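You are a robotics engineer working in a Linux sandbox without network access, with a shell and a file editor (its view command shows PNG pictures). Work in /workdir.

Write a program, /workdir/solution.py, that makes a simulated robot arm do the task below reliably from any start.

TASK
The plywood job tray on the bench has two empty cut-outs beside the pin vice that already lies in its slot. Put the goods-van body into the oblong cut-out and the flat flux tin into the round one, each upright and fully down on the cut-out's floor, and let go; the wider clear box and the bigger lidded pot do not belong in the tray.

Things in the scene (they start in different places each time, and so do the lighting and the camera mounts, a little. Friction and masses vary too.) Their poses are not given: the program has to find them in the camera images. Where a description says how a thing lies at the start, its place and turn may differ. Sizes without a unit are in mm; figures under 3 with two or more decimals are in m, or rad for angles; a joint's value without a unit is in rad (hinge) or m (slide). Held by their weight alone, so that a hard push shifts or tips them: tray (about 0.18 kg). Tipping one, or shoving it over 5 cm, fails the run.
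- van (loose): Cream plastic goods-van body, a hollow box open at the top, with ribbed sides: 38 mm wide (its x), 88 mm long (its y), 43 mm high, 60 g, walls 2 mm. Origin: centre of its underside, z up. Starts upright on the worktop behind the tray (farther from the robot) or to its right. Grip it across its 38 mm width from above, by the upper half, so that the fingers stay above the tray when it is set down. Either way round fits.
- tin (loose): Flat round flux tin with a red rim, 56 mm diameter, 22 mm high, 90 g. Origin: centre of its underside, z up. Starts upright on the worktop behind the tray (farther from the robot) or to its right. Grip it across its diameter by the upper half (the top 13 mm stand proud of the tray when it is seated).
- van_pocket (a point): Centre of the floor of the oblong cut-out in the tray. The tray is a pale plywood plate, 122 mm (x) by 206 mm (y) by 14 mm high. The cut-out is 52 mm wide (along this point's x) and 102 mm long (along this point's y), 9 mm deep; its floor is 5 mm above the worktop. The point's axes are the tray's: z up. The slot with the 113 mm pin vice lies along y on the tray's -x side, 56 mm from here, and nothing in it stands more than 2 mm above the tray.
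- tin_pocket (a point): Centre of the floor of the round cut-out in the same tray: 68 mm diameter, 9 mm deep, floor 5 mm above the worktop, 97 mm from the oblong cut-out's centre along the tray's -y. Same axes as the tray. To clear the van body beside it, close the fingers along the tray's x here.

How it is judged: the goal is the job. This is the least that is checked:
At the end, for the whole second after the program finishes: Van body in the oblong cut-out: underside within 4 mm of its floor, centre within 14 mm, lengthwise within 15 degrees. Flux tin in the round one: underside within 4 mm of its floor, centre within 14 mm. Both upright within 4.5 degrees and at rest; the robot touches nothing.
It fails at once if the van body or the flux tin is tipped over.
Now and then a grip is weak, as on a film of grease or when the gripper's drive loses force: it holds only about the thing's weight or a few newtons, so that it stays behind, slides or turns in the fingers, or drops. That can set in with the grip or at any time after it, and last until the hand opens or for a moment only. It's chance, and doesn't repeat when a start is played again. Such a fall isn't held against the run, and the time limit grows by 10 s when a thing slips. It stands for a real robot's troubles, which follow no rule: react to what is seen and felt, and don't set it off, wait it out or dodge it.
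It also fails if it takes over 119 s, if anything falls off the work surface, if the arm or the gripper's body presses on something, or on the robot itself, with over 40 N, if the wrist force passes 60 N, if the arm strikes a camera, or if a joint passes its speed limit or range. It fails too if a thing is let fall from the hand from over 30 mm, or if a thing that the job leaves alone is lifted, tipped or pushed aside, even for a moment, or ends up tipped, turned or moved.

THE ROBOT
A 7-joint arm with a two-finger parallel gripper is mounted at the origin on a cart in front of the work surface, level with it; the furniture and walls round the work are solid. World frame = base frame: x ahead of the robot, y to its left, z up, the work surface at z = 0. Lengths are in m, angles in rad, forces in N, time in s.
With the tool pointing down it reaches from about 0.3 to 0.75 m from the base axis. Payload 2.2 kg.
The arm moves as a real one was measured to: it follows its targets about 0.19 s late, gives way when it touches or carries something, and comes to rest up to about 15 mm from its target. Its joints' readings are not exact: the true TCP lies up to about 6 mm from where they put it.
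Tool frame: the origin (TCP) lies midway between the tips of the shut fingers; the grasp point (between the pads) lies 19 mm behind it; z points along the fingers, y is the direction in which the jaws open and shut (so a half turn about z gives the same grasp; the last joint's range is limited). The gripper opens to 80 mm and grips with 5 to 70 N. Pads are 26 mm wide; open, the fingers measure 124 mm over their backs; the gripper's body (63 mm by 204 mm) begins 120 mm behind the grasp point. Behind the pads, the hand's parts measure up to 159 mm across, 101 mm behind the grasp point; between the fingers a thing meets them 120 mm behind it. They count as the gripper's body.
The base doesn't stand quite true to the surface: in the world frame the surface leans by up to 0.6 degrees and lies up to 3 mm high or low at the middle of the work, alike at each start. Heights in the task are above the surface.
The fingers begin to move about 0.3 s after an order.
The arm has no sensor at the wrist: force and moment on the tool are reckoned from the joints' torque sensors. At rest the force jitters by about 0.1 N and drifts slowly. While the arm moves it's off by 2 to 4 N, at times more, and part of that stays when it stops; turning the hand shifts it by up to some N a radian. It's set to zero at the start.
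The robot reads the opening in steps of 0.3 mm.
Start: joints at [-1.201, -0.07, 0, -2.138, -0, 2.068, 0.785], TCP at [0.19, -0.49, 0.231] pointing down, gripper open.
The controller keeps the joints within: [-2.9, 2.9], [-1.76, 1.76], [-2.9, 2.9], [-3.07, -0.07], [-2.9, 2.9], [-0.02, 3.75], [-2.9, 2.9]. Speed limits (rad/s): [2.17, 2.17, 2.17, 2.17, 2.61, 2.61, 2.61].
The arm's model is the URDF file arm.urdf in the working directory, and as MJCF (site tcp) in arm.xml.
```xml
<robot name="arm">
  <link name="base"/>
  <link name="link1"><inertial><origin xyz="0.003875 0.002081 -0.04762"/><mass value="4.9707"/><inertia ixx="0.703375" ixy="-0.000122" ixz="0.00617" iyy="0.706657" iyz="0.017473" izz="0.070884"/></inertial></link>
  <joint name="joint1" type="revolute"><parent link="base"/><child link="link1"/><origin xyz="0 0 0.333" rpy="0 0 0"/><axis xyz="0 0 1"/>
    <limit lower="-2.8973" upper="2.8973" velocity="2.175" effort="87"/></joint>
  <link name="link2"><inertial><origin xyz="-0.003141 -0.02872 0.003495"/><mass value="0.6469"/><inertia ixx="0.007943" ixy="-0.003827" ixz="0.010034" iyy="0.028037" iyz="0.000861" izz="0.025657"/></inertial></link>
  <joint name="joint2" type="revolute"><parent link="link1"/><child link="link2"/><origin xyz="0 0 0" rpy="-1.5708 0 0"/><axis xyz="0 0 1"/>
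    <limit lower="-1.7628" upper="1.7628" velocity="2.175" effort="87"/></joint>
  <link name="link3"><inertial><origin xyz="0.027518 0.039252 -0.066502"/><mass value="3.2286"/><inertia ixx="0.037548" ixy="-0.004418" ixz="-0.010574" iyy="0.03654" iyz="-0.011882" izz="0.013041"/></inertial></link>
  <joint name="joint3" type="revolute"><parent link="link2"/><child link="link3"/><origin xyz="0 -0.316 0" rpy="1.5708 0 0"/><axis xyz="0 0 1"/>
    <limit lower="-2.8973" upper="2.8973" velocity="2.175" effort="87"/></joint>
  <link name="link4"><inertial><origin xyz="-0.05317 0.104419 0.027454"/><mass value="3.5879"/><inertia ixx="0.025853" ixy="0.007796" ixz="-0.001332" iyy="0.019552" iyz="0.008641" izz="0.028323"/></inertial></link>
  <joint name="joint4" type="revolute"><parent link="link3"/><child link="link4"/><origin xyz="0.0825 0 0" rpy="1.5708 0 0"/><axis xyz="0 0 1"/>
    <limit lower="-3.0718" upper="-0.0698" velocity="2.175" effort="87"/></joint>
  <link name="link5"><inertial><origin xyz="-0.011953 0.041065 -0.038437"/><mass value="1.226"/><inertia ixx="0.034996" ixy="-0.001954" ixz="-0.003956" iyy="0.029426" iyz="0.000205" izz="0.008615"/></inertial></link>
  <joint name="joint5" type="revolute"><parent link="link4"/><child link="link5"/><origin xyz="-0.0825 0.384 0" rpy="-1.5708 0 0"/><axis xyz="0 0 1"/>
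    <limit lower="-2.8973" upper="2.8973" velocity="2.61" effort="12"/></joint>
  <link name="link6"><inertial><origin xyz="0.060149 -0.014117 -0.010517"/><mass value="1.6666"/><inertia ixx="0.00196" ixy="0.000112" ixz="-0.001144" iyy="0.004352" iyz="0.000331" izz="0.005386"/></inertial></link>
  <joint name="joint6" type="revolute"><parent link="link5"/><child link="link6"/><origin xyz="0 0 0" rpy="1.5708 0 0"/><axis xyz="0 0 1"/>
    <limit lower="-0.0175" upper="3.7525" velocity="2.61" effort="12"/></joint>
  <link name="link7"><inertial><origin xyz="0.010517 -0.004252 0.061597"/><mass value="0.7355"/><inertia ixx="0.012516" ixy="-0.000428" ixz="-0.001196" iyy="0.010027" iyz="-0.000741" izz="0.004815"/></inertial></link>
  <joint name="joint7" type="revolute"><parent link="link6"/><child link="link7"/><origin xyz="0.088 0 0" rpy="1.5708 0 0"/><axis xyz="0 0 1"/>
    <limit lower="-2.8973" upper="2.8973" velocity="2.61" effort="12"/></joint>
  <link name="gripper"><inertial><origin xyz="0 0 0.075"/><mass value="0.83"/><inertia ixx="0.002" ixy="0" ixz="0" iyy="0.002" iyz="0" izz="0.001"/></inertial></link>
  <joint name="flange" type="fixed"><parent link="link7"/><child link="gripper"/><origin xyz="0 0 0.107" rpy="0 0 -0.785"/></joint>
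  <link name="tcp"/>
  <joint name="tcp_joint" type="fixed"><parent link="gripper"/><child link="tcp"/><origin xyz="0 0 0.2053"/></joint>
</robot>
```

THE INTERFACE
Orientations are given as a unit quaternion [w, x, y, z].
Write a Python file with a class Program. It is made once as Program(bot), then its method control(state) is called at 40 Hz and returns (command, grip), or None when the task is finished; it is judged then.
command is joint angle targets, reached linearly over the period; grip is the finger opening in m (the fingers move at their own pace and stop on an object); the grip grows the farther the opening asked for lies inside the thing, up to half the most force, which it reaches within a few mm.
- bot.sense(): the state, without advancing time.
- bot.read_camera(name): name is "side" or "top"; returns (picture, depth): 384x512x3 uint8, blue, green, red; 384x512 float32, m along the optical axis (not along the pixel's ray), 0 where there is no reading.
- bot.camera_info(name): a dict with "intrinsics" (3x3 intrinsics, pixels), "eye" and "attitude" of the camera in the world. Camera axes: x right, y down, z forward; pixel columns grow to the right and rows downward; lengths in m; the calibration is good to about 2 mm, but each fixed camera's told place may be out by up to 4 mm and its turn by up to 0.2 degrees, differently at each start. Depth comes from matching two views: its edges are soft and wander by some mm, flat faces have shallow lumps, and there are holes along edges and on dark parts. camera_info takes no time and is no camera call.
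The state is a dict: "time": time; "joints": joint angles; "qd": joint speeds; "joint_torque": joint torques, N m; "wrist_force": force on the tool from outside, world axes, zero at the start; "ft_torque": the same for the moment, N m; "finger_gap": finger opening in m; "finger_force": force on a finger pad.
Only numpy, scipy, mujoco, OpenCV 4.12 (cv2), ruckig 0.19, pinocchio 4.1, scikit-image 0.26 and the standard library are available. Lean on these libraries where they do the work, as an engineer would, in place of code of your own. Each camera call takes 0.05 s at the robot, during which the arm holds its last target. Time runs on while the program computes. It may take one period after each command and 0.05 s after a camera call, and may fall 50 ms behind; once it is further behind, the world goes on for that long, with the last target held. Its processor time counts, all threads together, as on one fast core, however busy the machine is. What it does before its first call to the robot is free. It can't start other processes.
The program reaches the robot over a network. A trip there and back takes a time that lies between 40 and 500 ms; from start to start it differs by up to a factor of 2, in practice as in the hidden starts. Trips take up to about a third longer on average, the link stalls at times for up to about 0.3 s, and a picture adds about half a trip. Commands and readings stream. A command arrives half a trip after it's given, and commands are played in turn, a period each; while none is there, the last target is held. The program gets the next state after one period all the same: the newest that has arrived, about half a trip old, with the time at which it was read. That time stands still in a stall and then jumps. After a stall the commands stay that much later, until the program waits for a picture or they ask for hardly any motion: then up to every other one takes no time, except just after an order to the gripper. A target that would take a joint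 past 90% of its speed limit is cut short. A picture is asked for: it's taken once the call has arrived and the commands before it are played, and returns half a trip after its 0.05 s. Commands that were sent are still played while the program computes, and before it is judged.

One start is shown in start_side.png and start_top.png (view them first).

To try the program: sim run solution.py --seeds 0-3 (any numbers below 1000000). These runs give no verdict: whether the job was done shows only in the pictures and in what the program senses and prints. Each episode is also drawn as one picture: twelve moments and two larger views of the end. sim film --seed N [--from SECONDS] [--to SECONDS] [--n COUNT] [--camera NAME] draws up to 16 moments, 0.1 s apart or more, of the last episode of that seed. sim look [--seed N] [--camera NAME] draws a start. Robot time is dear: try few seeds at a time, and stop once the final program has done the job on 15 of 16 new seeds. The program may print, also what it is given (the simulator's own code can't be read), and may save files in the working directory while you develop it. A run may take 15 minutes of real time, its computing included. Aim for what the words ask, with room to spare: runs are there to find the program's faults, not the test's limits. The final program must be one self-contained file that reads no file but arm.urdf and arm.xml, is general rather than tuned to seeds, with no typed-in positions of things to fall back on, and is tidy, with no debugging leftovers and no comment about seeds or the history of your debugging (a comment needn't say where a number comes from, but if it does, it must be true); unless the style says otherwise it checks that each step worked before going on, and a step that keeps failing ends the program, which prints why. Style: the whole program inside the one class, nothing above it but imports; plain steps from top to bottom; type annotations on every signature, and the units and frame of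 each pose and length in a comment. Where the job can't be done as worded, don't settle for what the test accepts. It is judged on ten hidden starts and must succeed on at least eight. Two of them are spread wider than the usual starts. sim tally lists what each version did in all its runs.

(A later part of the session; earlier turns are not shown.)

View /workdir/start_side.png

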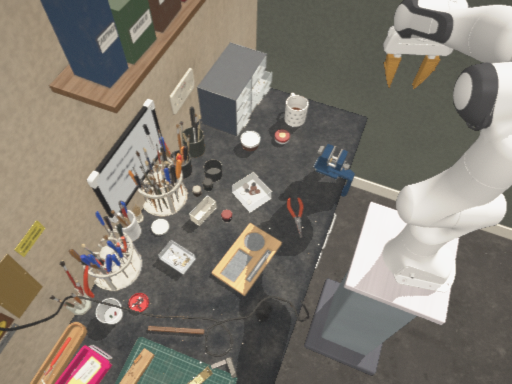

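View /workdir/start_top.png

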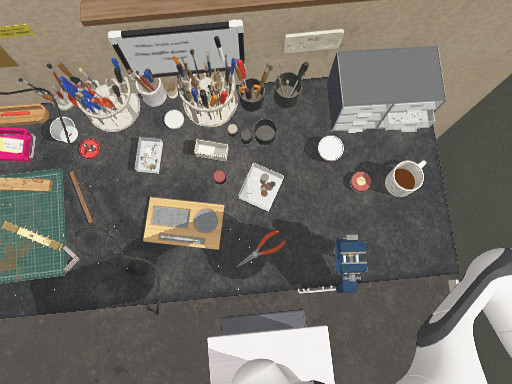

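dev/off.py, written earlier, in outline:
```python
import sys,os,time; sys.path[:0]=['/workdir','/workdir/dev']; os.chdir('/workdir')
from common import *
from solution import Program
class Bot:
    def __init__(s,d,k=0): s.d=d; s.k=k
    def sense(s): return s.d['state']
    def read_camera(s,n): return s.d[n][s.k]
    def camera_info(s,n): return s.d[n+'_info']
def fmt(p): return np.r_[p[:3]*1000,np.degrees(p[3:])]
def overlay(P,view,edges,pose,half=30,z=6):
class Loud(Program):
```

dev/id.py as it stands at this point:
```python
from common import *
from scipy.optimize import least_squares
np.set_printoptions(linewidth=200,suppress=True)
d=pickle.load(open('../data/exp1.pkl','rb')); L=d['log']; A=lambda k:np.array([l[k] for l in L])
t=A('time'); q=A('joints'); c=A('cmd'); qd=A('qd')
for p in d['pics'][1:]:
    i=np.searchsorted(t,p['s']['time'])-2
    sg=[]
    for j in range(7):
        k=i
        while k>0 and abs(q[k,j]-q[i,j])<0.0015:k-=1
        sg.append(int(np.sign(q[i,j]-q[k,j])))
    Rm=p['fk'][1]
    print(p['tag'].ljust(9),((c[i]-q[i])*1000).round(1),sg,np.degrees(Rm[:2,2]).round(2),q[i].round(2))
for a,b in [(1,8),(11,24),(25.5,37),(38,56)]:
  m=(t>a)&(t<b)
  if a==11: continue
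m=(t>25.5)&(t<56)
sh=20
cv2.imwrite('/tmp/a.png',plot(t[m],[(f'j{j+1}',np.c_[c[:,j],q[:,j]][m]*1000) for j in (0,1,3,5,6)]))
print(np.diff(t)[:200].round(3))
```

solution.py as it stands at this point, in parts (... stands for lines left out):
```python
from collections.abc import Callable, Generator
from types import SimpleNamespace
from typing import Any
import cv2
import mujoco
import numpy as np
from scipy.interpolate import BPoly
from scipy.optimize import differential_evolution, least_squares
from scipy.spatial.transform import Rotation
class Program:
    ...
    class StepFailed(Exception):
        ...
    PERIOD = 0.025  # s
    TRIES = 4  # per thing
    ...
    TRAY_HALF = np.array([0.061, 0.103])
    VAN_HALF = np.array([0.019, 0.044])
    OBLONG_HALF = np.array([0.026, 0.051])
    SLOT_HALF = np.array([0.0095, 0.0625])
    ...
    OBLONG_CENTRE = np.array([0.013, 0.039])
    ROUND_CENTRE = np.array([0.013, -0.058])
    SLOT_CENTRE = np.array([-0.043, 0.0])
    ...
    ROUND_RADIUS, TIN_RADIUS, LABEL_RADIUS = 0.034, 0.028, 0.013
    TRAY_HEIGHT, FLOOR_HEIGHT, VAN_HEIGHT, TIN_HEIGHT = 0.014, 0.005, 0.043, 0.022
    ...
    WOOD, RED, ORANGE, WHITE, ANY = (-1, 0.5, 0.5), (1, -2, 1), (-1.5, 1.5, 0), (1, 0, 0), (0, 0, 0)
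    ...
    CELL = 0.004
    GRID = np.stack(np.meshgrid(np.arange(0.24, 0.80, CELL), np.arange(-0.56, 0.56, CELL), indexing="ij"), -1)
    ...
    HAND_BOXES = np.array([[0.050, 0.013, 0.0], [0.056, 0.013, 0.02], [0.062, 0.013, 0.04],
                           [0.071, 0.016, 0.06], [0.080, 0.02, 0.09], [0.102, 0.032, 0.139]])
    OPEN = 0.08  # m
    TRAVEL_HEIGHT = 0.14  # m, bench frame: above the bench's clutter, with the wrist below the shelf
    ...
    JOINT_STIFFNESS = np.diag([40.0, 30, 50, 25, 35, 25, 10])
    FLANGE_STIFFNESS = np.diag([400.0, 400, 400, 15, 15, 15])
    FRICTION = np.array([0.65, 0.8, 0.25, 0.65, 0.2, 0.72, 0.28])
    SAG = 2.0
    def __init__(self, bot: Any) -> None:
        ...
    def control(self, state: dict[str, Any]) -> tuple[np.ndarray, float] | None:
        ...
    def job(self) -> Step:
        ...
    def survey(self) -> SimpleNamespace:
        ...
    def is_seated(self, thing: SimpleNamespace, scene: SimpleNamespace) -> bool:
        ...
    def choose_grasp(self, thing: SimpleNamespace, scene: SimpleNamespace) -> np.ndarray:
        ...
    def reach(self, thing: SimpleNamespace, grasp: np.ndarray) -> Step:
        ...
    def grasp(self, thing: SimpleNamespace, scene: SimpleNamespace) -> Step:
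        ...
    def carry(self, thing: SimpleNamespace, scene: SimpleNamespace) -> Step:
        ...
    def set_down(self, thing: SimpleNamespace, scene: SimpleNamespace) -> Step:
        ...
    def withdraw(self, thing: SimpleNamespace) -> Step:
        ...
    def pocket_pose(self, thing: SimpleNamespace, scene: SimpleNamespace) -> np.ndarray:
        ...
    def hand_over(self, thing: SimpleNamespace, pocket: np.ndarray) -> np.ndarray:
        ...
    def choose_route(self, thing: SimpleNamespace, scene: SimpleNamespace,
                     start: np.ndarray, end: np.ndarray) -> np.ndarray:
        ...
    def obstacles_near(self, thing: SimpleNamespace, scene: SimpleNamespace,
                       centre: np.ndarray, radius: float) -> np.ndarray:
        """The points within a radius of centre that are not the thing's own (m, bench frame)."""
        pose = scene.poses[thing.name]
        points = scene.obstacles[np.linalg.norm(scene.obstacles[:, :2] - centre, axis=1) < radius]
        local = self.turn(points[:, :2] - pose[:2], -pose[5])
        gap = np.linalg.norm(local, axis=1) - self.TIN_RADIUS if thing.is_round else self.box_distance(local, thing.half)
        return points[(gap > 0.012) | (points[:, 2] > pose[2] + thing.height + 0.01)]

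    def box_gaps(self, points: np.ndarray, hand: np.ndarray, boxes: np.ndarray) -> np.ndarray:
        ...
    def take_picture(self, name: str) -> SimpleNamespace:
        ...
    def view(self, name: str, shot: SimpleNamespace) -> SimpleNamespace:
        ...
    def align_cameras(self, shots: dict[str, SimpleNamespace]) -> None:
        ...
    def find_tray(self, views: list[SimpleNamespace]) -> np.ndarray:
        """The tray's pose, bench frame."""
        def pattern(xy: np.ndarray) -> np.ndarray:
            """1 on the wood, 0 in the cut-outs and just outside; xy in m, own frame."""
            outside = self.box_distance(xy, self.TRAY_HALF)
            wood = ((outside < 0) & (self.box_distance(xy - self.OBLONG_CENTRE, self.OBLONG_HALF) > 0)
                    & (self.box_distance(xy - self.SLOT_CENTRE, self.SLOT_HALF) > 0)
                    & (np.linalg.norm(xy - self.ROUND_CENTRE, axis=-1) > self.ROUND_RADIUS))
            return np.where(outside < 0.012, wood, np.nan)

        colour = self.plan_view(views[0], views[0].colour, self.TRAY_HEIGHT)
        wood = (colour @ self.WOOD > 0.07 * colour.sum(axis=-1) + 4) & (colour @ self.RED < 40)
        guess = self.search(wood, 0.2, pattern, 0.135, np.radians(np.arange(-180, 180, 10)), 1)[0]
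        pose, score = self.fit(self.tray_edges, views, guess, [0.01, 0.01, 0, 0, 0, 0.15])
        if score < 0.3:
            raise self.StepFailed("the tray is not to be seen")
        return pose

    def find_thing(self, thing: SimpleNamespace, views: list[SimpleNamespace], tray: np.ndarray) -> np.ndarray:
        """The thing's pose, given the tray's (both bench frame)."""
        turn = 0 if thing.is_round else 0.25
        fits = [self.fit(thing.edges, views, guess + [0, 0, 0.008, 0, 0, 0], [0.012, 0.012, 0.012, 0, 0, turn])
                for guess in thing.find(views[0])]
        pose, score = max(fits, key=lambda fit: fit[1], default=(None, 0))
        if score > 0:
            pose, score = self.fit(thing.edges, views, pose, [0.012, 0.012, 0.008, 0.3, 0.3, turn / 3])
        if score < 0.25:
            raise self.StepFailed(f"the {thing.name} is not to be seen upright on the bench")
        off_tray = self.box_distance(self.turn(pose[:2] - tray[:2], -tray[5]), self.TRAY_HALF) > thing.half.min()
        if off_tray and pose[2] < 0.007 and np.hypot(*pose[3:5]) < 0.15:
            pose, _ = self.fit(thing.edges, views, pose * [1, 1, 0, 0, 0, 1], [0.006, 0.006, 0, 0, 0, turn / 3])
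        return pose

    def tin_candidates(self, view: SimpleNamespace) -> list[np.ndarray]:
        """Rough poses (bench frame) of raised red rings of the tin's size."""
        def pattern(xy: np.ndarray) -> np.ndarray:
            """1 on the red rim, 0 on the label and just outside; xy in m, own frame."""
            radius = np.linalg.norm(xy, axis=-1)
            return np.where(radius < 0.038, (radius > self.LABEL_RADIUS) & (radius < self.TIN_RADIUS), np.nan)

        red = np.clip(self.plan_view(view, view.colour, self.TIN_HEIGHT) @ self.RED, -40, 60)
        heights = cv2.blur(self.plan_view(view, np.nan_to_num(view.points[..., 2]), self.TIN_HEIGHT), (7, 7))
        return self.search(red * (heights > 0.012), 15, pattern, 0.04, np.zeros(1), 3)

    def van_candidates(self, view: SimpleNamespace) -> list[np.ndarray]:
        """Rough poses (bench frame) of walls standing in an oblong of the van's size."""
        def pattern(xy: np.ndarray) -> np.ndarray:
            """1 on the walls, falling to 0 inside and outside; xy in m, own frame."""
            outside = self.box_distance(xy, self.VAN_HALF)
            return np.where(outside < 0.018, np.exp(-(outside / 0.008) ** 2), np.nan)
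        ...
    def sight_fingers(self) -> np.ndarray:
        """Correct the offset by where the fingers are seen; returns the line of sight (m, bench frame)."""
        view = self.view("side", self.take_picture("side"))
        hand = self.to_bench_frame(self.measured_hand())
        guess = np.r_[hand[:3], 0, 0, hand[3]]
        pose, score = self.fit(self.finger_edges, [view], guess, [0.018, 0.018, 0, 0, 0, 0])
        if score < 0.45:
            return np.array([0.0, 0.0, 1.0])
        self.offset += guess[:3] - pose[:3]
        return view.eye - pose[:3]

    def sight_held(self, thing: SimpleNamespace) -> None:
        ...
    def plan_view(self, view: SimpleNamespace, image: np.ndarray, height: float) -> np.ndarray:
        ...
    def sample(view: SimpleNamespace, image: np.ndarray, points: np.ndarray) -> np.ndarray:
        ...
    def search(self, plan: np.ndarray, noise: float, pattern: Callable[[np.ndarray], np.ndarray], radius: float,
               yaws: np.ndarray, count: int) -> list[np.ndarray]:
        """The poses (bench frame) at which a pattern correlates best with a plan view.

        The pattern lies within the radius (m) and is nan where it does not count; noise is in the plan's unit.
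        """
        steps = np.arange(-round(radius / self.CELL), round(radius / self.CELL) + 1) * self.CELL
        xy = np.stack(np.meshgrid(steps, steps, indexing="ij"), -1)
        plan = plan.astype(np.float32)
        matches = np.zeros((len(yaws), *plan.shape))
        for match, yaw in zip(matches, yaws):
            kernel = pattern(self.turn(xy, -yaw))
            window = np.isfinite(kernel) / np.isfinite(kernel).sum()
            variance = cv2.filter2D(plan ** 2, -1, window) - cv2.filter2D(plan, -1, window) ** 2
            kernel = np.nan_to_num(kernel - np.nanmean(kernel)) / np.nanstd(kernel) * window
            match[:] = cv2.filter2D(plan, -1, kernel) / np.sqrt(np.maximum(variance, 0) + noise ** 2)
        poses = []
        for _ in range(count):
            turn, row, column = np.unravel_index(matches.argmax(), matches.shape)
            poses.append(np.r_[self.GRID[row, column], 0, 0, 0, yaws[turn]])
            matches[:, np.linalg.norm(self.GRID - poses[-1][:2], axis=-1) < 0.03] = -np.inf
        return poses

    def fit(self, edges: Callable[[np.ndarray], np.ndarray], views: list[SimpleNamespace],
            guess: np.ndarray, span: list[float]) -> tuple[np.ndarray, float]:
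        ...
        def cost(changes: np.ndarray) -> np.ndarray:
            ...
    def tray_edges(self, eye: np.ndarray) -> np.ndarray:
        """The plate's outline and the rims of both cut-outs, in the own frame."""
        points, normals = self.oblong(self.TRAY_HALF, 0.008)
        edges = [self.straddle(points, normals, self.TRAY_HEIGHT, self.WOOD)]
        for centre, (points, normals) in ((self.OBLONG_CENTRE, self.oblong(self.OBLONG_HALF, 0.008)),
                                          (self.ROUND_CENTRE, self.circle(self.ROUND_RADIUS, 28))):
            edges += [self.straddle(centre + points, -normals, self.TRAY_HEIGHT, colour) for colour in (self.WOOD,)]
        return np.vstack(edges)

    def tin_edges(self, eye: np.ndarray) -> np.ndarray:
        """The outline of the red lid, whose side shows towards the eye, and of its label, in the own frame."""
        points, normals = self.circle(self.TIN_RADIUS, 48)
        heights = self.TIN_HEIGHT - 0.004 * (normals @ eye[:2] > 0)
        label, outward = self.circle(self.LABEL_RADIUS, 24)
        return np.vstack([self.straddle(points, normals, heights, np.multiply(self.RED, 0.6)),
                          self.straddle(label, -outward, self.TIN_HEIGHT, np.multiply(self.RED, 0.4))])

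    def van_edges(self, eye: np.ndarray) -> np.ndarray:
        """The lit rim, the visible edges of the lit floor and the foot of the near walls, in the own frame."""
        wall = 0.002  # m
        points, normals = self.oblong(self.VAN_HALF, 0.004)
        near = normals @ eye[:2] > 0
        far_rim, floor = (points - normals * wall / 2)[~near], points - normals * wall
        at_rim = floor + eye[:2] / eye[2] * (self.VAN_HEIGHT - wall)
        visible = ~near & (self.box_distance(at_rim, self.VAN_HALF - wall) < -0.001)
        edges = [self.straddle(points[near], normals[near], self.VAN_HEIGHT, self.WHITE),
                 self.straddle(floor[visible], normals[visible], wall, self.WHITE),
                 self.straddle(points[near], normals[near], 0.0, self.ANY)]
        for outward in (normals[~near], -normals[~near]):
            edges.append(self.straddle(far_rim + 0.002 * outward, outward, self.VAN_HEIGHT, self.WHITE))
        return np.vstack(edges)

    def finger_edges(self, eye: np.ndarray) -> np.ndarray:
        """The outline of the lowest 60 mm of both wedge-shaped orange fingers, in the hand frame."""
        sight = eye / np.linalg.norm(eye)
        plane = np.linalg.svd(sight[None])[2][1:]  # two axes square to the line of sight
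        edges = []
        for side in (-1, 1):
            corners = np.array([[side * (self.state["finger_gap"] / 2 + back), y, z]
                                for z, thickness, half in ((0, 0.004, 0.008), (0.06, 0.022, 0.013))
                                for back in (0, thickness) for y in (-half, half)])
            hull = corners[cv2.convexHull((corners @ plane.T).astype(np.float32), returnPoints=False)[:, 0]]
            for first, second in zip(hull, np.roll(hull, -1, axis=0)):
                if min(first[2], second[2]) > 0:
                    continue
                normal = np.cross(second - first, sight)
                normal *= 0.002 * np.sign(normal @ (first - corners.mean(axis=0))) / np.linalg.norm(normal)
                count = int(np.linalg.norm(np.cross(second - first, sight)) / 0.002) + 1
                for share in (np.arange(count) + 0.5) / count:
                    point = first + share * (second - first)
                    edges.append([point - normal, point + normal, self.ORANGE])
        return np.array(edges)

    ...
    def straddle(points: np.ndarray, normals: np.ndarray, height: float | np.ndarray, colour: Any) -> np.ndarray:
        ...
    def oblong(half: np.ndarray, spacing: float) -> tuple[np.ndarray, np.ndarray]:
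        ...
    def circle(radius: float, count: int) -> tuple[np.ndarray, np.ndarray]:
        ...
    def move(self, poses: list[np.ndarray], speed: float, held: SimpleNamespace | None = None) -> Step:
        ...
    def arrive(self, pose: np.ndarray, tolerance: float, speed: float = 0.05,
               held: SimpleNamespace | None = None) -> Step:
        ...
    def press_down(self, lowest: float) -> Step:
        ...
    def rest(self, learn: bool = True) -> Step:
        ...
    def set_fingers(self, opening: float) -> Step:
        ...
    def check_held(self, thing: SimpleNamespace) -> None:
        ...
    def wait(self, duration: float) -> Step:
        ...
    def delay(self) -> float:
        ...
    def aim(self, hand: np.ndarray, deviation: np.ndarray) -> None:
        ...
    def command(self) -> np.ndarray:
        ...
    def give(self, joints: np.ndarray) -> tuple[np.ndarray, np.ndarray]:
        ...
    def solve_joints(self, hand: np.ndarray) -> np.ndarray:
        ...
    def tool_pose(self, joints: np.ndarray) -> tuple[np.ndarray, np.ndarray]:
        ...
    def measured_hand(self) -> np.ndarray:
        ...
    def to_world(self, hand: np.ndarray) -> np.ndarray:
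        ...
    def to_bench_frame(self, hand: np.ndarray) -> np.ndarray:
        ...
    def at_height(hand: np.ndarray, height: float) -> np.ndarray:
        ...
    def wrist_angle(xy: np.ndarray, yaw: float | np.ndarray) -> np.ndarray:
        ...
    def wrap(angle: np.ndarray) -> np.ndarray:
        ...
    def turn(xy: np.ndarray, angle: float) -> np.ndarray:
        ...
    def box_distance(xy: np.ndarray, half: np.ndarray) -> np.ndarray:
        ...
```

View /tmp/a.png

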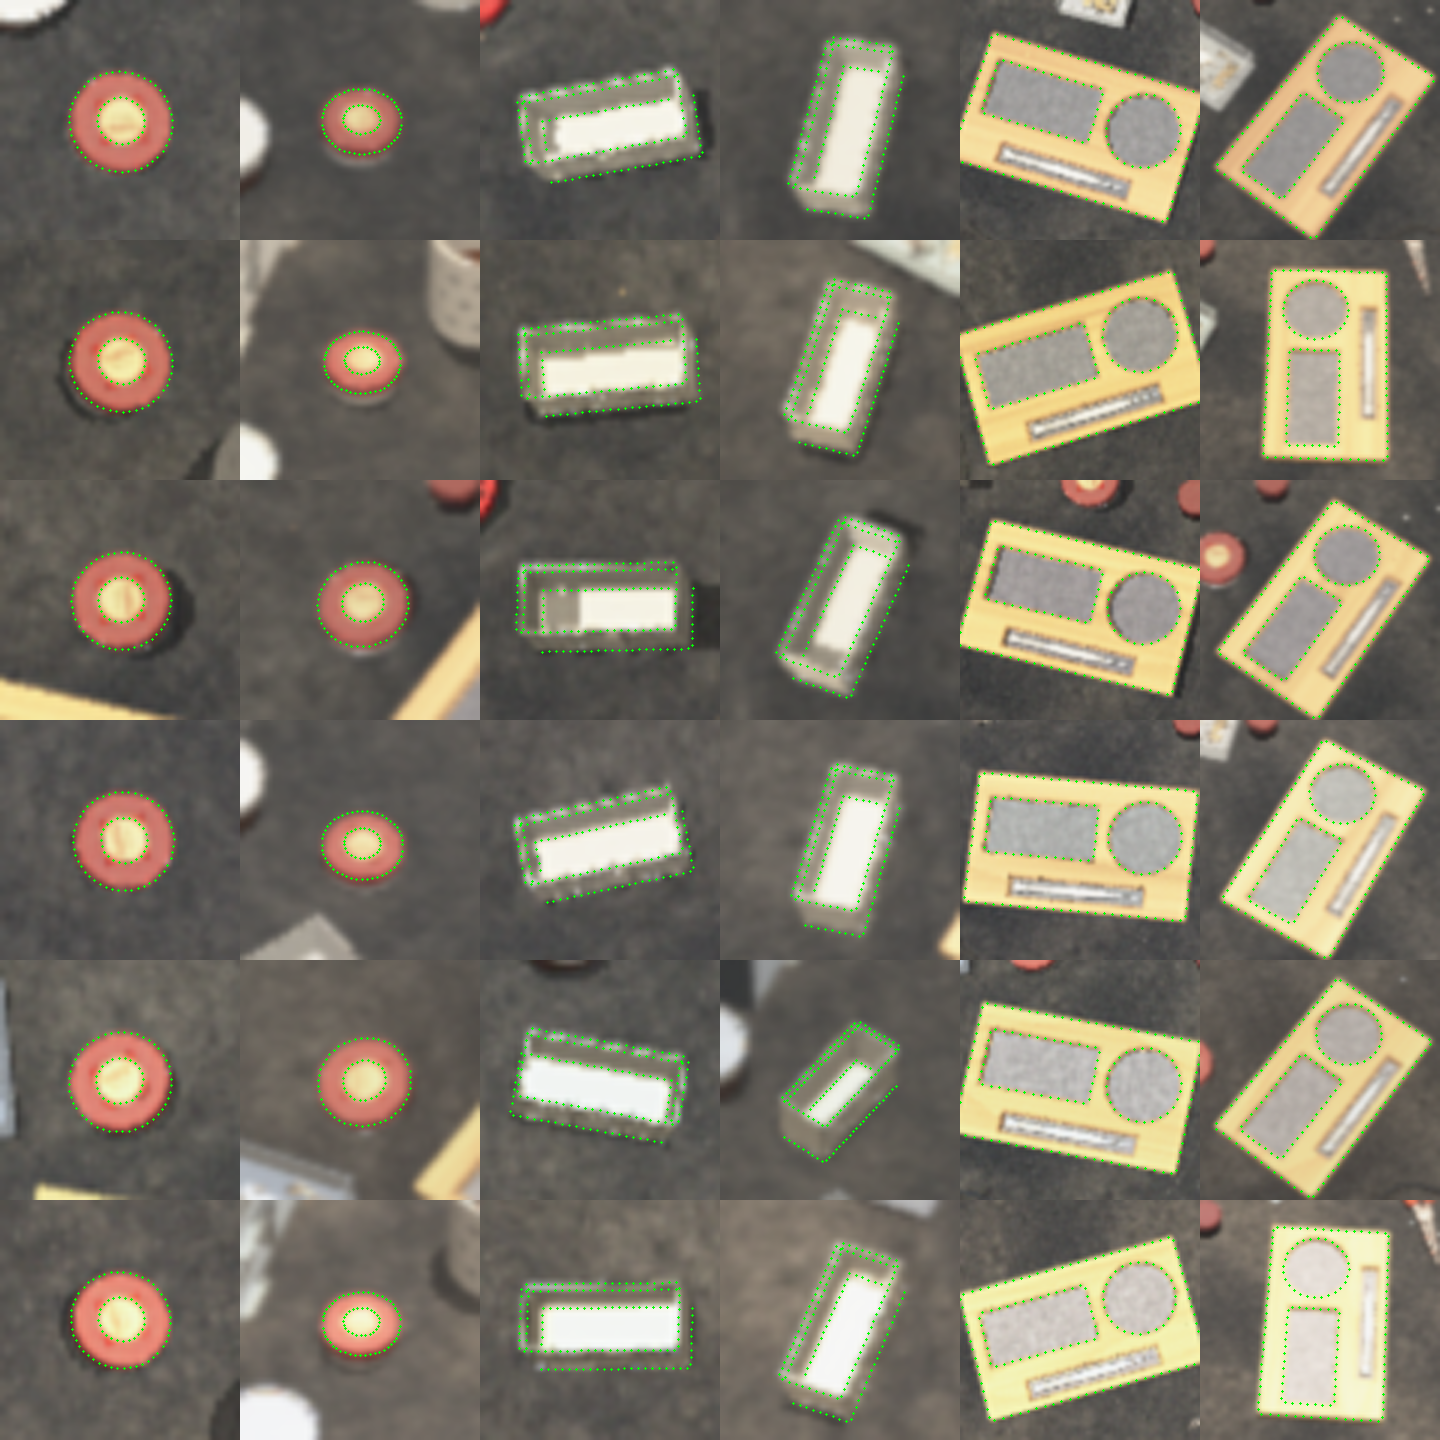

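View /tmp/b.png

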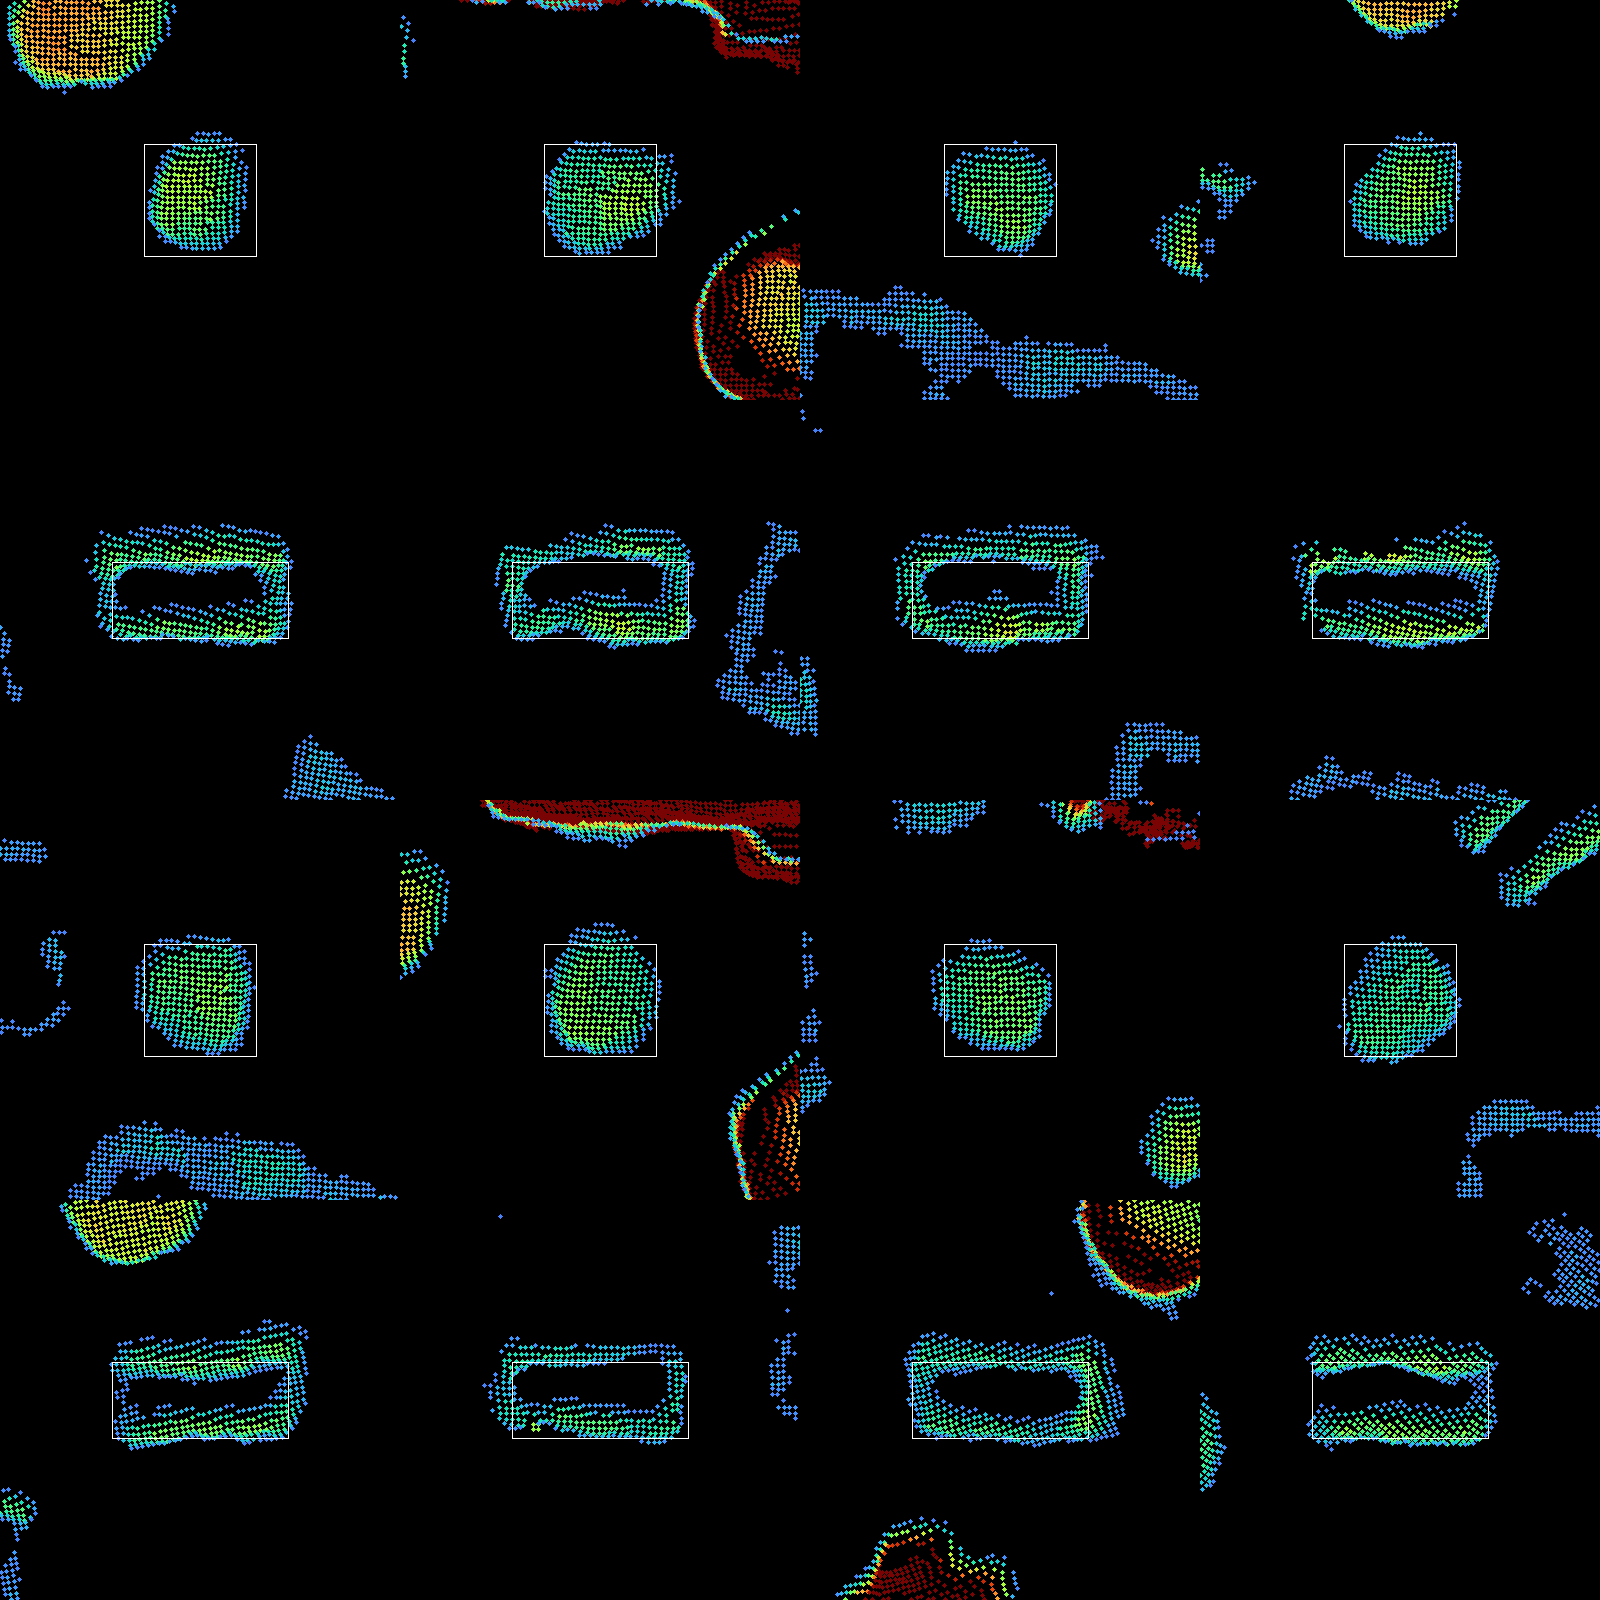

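```bash
cd /workdir; python - <<'E'
s=open('solution.py').read()
s=s.replace("points[(gap > 0.012) |","points[(gap > smear) |").replace("        local = self.turn(points[:, :2] - pose[:2], -pose[5])\n","        local = self.turn(points[:, :2] - pose[:2], -pose[5])\n        smear = 0.005 + 0.4 * thing.height  # m, how far the depth picture spreads the thing's edges\n")
s=s.replace("""            poses.append(np.r_[self.GRID[row, column], 0, 0, 0, yaws[turn]])
            matches[:, np.linalg.norm(self.GRID - poses[-1][:2], axis=-1) < 0.03] = -np.inf
        return poses""","""            found.append((np.r_[self.GRID[row, column], 0, 0, 0, yaws[turn]], matches[turn, row, column]))
            matches[:, np.linalg.norm(self.GRID - self.GRID[row, column], axis=-1) < 0.03] = -np.inf
        return found""").replace("        poses = []\n        for _ in range(count)","        found = []\n        for _ in range(count)")
s=s.replace("yaws: np.ndarray, count: int) -> list[np.ndarray]:","yaws: np.ndarray, count: int) -> list[tuple[np.ndarray, float]]:").replace("correlates best with a plan view.","correlates best with a plan view, and how well.")
s=s.replace("(self, view: SimpleNamespace) -> list[np.ndarray]:","(self, view: SimpleNamespace) -> list[tuple[np.ndarray, float]]:")
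s=s.replace("guess = self.search(wood, 0.2, pattern, 0.135, np.radians(np.arange(-180, 180, 10)), 1)[0]","guess, _ = self.search(wood, 0.2, pattern, 0.135, np.radians(np.arange(-180, 180, 10)), 1)[0]")
a=s.index("        fits = [self.fit(thing.edges"); b=s.index("    def tin_candidates")
s=s[:a]+'''        fits = []
        for guess, match in thing.find(views[0]):
            pose, score = self.fit(thing.edges, views, guess + [0, 0, 0.008, 0, 0, 0], [0.012, 0.012, 0.012, 0, 0, turn])
            fits.append((match * score, match, pose))
        _, match, pose = max(fits, key=lambda fit: fit[0])
        pose, score = self.fit(thing.edges, views, pose, [0.012, 0.012, 0.008, 0.3, 0.3, turn / 3])
        if match * score < 0.15:
            raise self.StepFailed(f"the {thing.name} is not to be seen upright on the bench")
        off_tray = self.box_distance(self.turn(pose[:2] - tray[:2], -tray[5]), self.TRAY_HALF) > thing.half.min()
        if off_tray and (thing.tries == 0 or (pose[2] < 0.008 and np.hypot(*pose[3:5]) < 0.15)):
            # It stands on the worktop, which fixes its height better than the cameras can.
            pose, _ = self.fit(thing.edges, views, pose * [1, 1, 0, 0, 0, 1], [0.006, 0.006, 0, 0, 0, turn / 3])
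        return pose

'''+s[b:]
s=s.replace("edges += [self.straddle(centre + points, -normals, self.TRAY_HEIGHT, colour) for colour in (self.WOOD,)]","edges.append(self.straddle(centre + points, -normals, self.TRAY_HEIGHT, self.WOOD))")
open('solution.py','w').write(s)
E
cat > dev/f.py <<'E'
from off import *
import inspect, textwrap, solution
ds=load()
def variant(name,old,new):
    src=textwrap.dedent(inspect.getsource(getattr(Program,name))); assert old in src; ns=dict(vars(solution)); exec(src.replace(old,new),ns); return ns[name]
S=[]
for d in ds:
    P=Program(Bot(d)); sc=P.survey(); vs=[P.view(n,P.take_picture(n)) for n in ('top','side')]; S.append((P,sc,vs))
    print([round(float(m),2) for g,m in P.van_candidates(vs[0])],[round(float(m),2) for g,m in P.tin_candidates(vs[0])])
for lid in [0,0.002,0.004,0.006,0.008]:
    f=variant('tin_edges','0.004',str(lid)); r=[]
    for P,sc,vs in S:
        p,s=P.fit(lambda e:f(P,e),vs,sc.poses['flux tin'],[.006,.006,.008,.3,.3,0]); r.append(np.r_[fmt(p)[2:5],s*100])
    print(lid,np.mean(r,0),np.std(r,0))
P=S[0][0]; ex=pickle.load(open('data/exp1.pkl','rb')); pics={p['tag']:p for p in ex['pics']}
def setup(tag):
    p=pics[tag]; P.bot=Bot({'state':p['s'],'side':[p['side']],'top':[p['top']],'side_info':ex['info']['side'],'top_info':ex['info']['top']})
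    v=P.view('side',P.take_picture('side')); h=P.to_bench_frame(P.measured_hand()); return v,np.r_[h[:3],0,0,h[3]]
print('touch',fmt(setup('touch')[1]))
for tip,top in [((.004,.008),(.022,.013)),((.004,.013),(.022,.013)),((.002,.013),(.022,.013)),((.002,.008),(.022,.013)),((.002,.01),(.025,.013)),((.002,.013),(.025,.013)),((.004,.013),(.025,.013)),((.006,.013),(.022,.013)),((.004,.013),(.019,.013))]:
    f=variant('finger_edges','((0, 0.004, 0.008), (0.06, 0.022, 0.013))',str(((0,*tip),(0.06,*top)))); out=[]
    for tag in ['abovetin','shut','touch','tray','abovevan','up']:
        v,g=setup(tag); p,s=P.fit(lambda e:f(P,e),[v],g,[.018,.018,0,0,0,0]); out.append(f'{(g-p)[:2]*1000} {s:.2f}')
    print(tip,top,*out)
ims=[]
for tag in ['abovetin','shut','tray','abovevan']:
    v,g=setup(tag); p,s=P.fit(P.finger_edges,[v],g,[.018,.018,0,0,0,0]); ims.append(overlay(P,v,P.finger_edges,p,30,7))
for tag in ['grip','lift','hover','down']:
    v,g=setup(tag); g[2]-=0.0185; v.colour[v.points[...,2]>g[2]+0.063]=np.nan; p,s=P.fit(P.van_edges,[v],g,[.012,.02,0,0,0,0]); print(tag,fmt(g-p),s,fmt(P.fit(P.van_edges,[v],g,[.012,.02,0,.4,0,0])[0]-g)); ims.append(overlay(P,v,P.van_edges,p,30,7))
cv2.imwrite('/tmp/a.png',np.vstack([np.hstack(ims[:4]),np.hstack(ims[4:])]))
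E
cd dev; python f.py
```

View /tmp/a.png

```text
[0.76, 0.48, 0.46, 0.43] [0.58, 0.43, 0.2]
[0.63, 0.5, 0.47, 0.47] [0.7, 0.39, 0.22]
[0.69, 0.53, 0.47, 0.44] [0.5, 0.38, 0.19]
[0.64, 0.46, 0.46, 0.42] [0.59, 0.41, 0.22]
[0.67, 0.47, 0.46, 0.45] [0.73, 0.45, 0.24]
[0.63, 0.49, 0.48, 0.46] [0.73, 0.43, 0.19]
[0.72, 0.45, 0.45, 0.44] [0.63, 0.41, 0.21]
[0.65, 0.48, 0.47, 0.43] [0.59, 0.41, 0.2]
0 [-0.7 -5.3 -3.1 45.9] [2.4 2.8 1.1 3.2]
0.002 [-0.1 -4.4 -1.6 46.1] [2.3 1.6 1.  3.2]
0.004 [ 0.5 -2.9 -0.2 46.1] [2.5 1.  0.9 3.1]
0.006 [ 0.8 -2.   0.4 46. ] [2.5 1.5 1.5 3. ]
0.008 [ 1.4 -0.2  0.6 45.7] [2.5 2.5 2.3 2.8]
touch [ 445.5 -195.3    5.1    0.     0.     0.1]
(0.004, 0.008) (0.022, 0.013) [  6.  -14.6] 0.40 [  4.9 -16. ] 0.25 [  6.  -14.7] 0.24 [ 4.9 -4.4] 0.26 [ 7.6 -4.6] 0.41 [ 5. -4.] 0.39
(0.004, 0.013) (0.022, 0.013) [  5.8 -11.7] 0.39 [  4.6 -13.8] 0.21 [  5.9 -11.9] 0.21 [ 4.6 -1.9] 0.24 [ 6.3 -1.6] 0.41 [ 4.9 -0.9] 0.42
(0.002, 0.013) (0.022, 0.013) [  6.1 -13.2] 0.39 [  5.1 -15.6] 0.23 [  6. -14.] 0.22 [ 4.7 -2.6] 0.24 [ 6.8 -2.2] 0.42 [ 4.5 -0.9] 0.41
(0.002, 0.008) (0.022, 0.013) [  6.6 -16.3] 0.40 [  5.4 -17.6] 0.25 [  6.3 -16.6] 0.25 [ 5.2 -4.8] 0.25 [ 8.3 -5.2] 0.41 [ 5.  -4.3] 0.38
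(0.002, 0.01) (0.025, 0.013) [  6.  -13.1] 0.43 [  4.6 -14. ] 0.27 [  5.8 -13.8] 0.26 [ 4.7 -3.3] 0.28 [ 7.5 -3.5] 0.43 [ 5.2 -2.6] 0.41
(0.002, 0.013) (0.025, 0.013) [  5.7 -11.3] 0.42 [  4.5 -12.5] 0.25 [  5.4 -11.8] 0.25 [ 4.6 -1.9] 0.27 [ 6.5 -1.9] 0.43 [ 4.8 -0.8] 0.42
(0.004, 0.013) (0.025, 0.013) [ 5.1 -9.5] 0.43 [  4.3 -11.3] 0.25 [ 5.3 -9.8] 0.24 [ 4.4 -1.4] 0.27 [ 6.  -1.4] 0.43 [ 4.7 -0.4] 0.43
(0.006, 0.013) (0.022, 0.013) [ 5.4 -9.6] 0.39 [  3.8 -11.1] 0.21 [  5.5 -10.2] 0.20 [ 4.2 -0.9] 0.24 [ 6.1 -1.5] 0.41 [ 4.8 -0.6] 0.37
(0.004, 0.013) (0.019, 0.013) [  6.  -12.1] 0.35 [  5.  -16.3] 0.18 [  6.6 -15.7] 0.18 [ 5.6 -3.8] 0.19 [ 6.9 -2.4] 0.33 [ 4.9 -1.1] 0.35
grip [ 7.4 -7.9  0.   0.   0.   0. ] 0.2552764715268058 [-7.9  9.   0.   1.9  0.   0. ]
lift [ 7.6 -7.7  0.   0.   0.   0. ] 0.2938560625571394 [-7.6  7.8  0.   0.2  0.   0. ]
hover [  1.8 -10.1   0.    0.    0.    0. ] 0.2116939245185881 [-1.8 13.1  0.   5.5  0.   0. ]
down [ 3.9 -9.   0.   0.   0.   0. ] 0.21126836134204177 [ 0.2 19.9  0.  11.9  0.   0. ]
```

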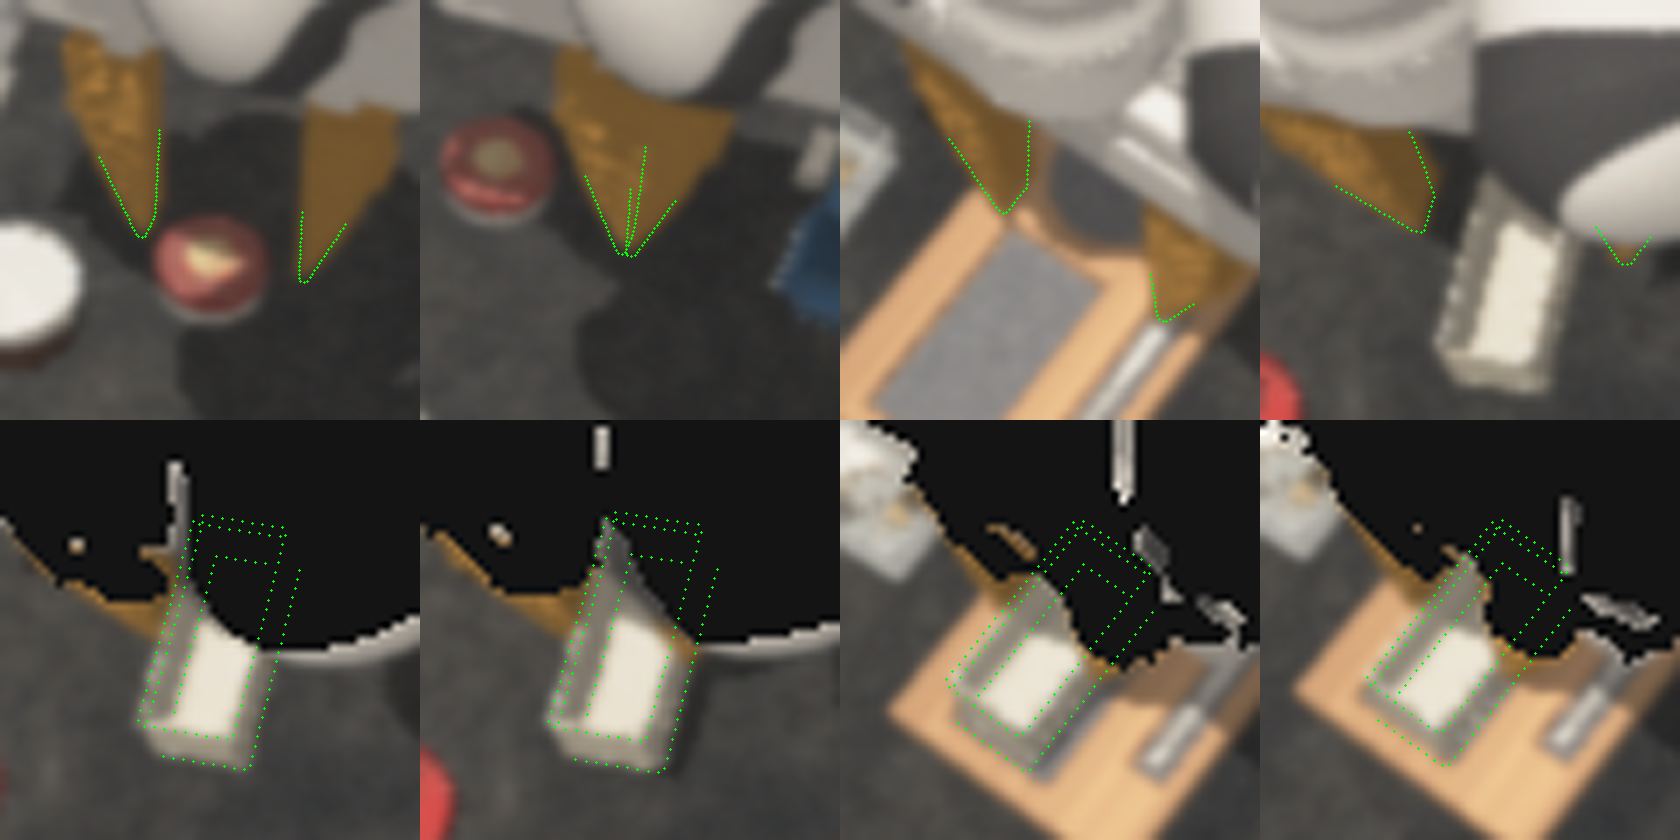

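```bash
cd /workdir; python - <<'E'
s=open('solution.py').read()
s=s.replace("""                 self.straddle(points[near], normals[near], 0.0, self.ANY)]""","""                 self.straddle(points, normals, np.where(near, 0.0, self.VAN_HEIGHT), self.ANY)]""")
s=s.replace("The lit rim, the visible edges of the lit floor and the foot of the near walls, in","The lit rim, the visible edges of the lit floor and the outline, in")
s=s.replace("self.TIN_HEIGHT - 0.004 * (normals","self.TIN_HEIGHT - 0.005 * (normals")
open('solution.py','w').write(s)
E
cat > dev/wrap.txt <<'E'

import pickle, os, time as _time
np.set_printoptions(linewidth=200,suppress=True,precision=1)
Base=Program
class Spy:
    def __init__(s,b): s.b=b; s.pics=[]
    def sense(s): return s.b.sense()
    def camera_info(s,n): return s.b.camera_info(n)
    def read_camera(s,n):
        r=s.b.read_camera(n); s.pics.append((n,r,s.b.sense())); return r
class Program(Base):
    def __init__(s,bot):
        super().__init__(Spy(bot)); s.log=[]; s.fits=[]; s.id=str(round(bot.camera_info('top')['eye'][0]*1e6))
    def say(s,*a): print(f"[{s.state['time']:.1f}]",*a)
    def fit(s,e,v,g,sp):
        p,sc=super().fit(e,v,g,sp); s.fits.append((e.__name__,len(v),len(s.bot.pics)-1,g.copy(),sp,p.copy(),sc,s.state['time']))
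        if len(v)==1 and 'tray' not in e.__name__: s.say(e.__name__,'shift',(p-g)[:3]*1000,np.degrees(p-g)[3:],round(sc,2))
        return p,sc
    def survey(s):
        sc=super().survey(); o=[]
        for th in s.things:
            p=sc.poses[th.name]; k=s.pocket_pose(th,sc)
            o+=[th.name,np.r_[s.turn(p[:2]-k[:2],-k[5]),p[2]-k[2]]*1000,np.degrees(p-k)[3:],s.is_seated(th,sc)]
        s.say('survey',s.id,'tray',np.r_[sc.tray[:2]*1000,np.degrees(sc.tray[5])],*o); return sc
    def rest(s,learn=True):
        yield from super().rest(learn)
        if VERBOSE: s.say('rest',learn,(s.measured_hand()-s.hand)*1000,'miss',s.miss*1000,'trim',s.trim*10,'F',s.state['wrist_force'])
    def press_down(s,low):
        r=yield from super().press_down(low); s.say('pressed',r,'z-lowest',round((s.measured_hand()[2]-low)*1000,1),'xy',(s.measured_hand()-s.hand)[:2]*1000,'Fz',round(s.state['wrist_force'][2],1)); return r
    def grasp(s,th,sc):
        yield from super().grasp(th,sc); s.say('grasp',th.name,round(s.state['finger_gap']*1000,1),round(s.state['finger_force'],1),'yaw',round(np.degrees(s.hand[3])),th.in_hand*1000,'off',s.offset*1000)
    def control(s,st):
        r=super().control(st)
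        s.log.append(dict(st,hand=s.hand.copy(),meas=s.measured_hand(),des=s.joints.copy(),grip=s.grip,cmd=None if r is None else r[0]))
        if r is None: pickle.dump(dict(log=s.log,pics=s.bot.pics,fits=s.fits,to_bench=s.to_bench,slope=s.slope,offset=s.offset,info={n:s.bot.camera_info(n) for n in ('top','side')}),open(f'/workdir/data/run_{s.id}.pkl','wb'))
        return r
E
cat > dev/cal.txt <<'E'
VERBOSE=True
Dbg=Program
class Program(Dbg):
    def job(s):
        yield
        s.survey()
        for xy in ([0.45,-0.15],[0.46,0.37]):
            yield from s.move([np.r_[xy,0.14,0]],0.6)
            yield from s.arrive(np.r_[xy,0.012,0],0.002,0.2)
            yield from s.press_down(-0.014); s.take_picture('side')
            for yaw in (-1.2,-0.6,0,0.6,1.2,1.57):
                if abs(s.wrist_angle(np.array(xy),yaw))>2.7: continue
                yield from s.move([s.at_height(s.hand,0.05)],0.1)
                yield from s.move([np.r_[xy,0.05,yaw]],0.1); yield from s.rest(); s.take_picture('side')
            yield from s.move([s.at_height(s.hand,0.14)],0.2)
E
cat solution.py dev/wrap.txt dev/cal.txt > dev/cal.py; sim run dev/cal.py --seeds 0
```

```text
seed 0: ran (41.64 s, 1.66 s of it while the program computed)
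  peaks (forces smoothed over 0.04 s; joint_speed as a share of its limit): {'wrist_N': 13.28, 'joint_speed': 0.67}
  printed:
    [1.3] survey 245736 tray [457.3 212.9 -16.8] flux tin [ 180.8 -348.9   -5. ] [-0.  -0.  16.8] False van body [ 87.  143.3  -5. ] [ 0.  -0.  27.2] False
    [6.9] rest True [-3.7  3.6 -2.2 -1.3] miss [ -3.2  -4.    7.2 -14.9   0.   10.6   5.2] trim [-2.4 -5.1 -6.2 14.2 -0.   0.1 -0.7] F [-4.9 -7.9 -0.7]
    [8.2] rest True [ 3.4 -2.1  3.9 -0.8] miss [-3.2 -4.   1.1  7.9  0.  -7.3 -1.4] trim [ 0.9  5.6 -4.8  1.4 -0.3 -1.4 -0.7] F [-3.9 -8.5 -0.5]
    [9.4] rest True [-0.2  0.  -0.2  1.2] miss [-1.   0.8  0.8  1.1  0.  -1.9 -1.4] trim [ 1.2  4.9 -5.2  1.3 -0.1 -0.7 -0.4] F [-4.7 -9.6  0.8]
    [12.1] rest False [ 0.4 -0.3 15.7  1.1] miss [0. 0. 0. 0. 0. 0. 0.] trim [ 1.2  4.9 -5.2  1.3 -0.1 -0.7 -0.4] F [-9.1 -7.9 10.9]
    [12.1] pressed True z-lowest 15.6 xy [ 0.4 -0.3] Fz 10.9
    [16.4] rest True [ 1.8 -0.6  1.1  2.7] miss [ 1.2  1.1 -1.1  5.2  0.  -2.7 -2.6] trim [ 0.3  7.4 -5.2 -4.3  0.2 -1.3  0.3] F [-7.6 -3.5 -0.4]
    [19.3] rest True [-1.2  0.4 -1.5 -5. ] miss [ 1.2  1.1 -1.1 -3.8  0.   4.1  5.1] trim [ 0.4  3.7 -4.   0.7 -0.4 -1.2 -1. ] F [-4.9 -7.2 -0.8]
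    [22.1] rest True [-0.2  0.1 -0.6 -0.1] miss [ 1.2  1.1 -1.1 -0.6  0.   1.6  0.2] trim [-0.1  2.2 -3.4  2.  -0.4 -1.3 -1. ] F [-4.6 -8.6 -0.2]
    [25.2] rest True [-0.5  0.  -0.4  0.1] miss [ 1.   1.1 -1.1  0.5  0.  -1.5 -0.2] trim [-0.3  0.8 -2.7  2.8 -0.4 -0.5 -0.9] F [ -1.4 -10.   -1.7]
    [28.1] rest True [-0.3 -0.1 -0.  -0.4] miss [ 0.8  0.2 -1.1  0.5  0.  -1.5  0. ] trim [-0.3  0.5 -1.7  2.8 -0.5  0.  -1. ] F [ 0.2 -8.7 -0.4]
    [30.8] rest True [-0.3 -0.1 -0.1  0.1] miss [ 0.8  0.2 -1.1  0.4  0.  -1.5 -0.5] trim [-0.3  0.1 -0.9  3.  -0.5  0.6 -0.9] F [ 3.5 -7.5 -0.1]
    [37.3] rest True [-0.9 -0.3  5.7  3.4] miss [ -4.4 -16.6   4.4 -10.4   0.   -0.8  -3.8] trim [ 1.1 18.5 -3.5 -1.  -0.2 -1.1 -0.1] F [ -5.1 -10.3   2.4]
    [38.5] rest True [-0.7 -0.2  5.3  2.9] miss [ -3.5 -15.    3.5  -9.1   0.   -0.8  -3.2] trim [ 2.1 20.  -5.7 -5.2 -0.  -2.8  0.7] F [ -6.4 -11.8   5.7]
    [39.8] rest True [-0.6 -0.3  5.3  0.5] miss [  0.1 -15.    0.2  -9.1   0.   -0.8  -0.2] trim [ 1.6 20.  -6.2 -9.4  0.  -4.6  0.8] F [ -6.6 -11.3   6.4]
    Stopped: the hand stays 5 mm from its target.
seed 0 drawn, picture: /workdir/pics/film_10_0.png
1 run
```

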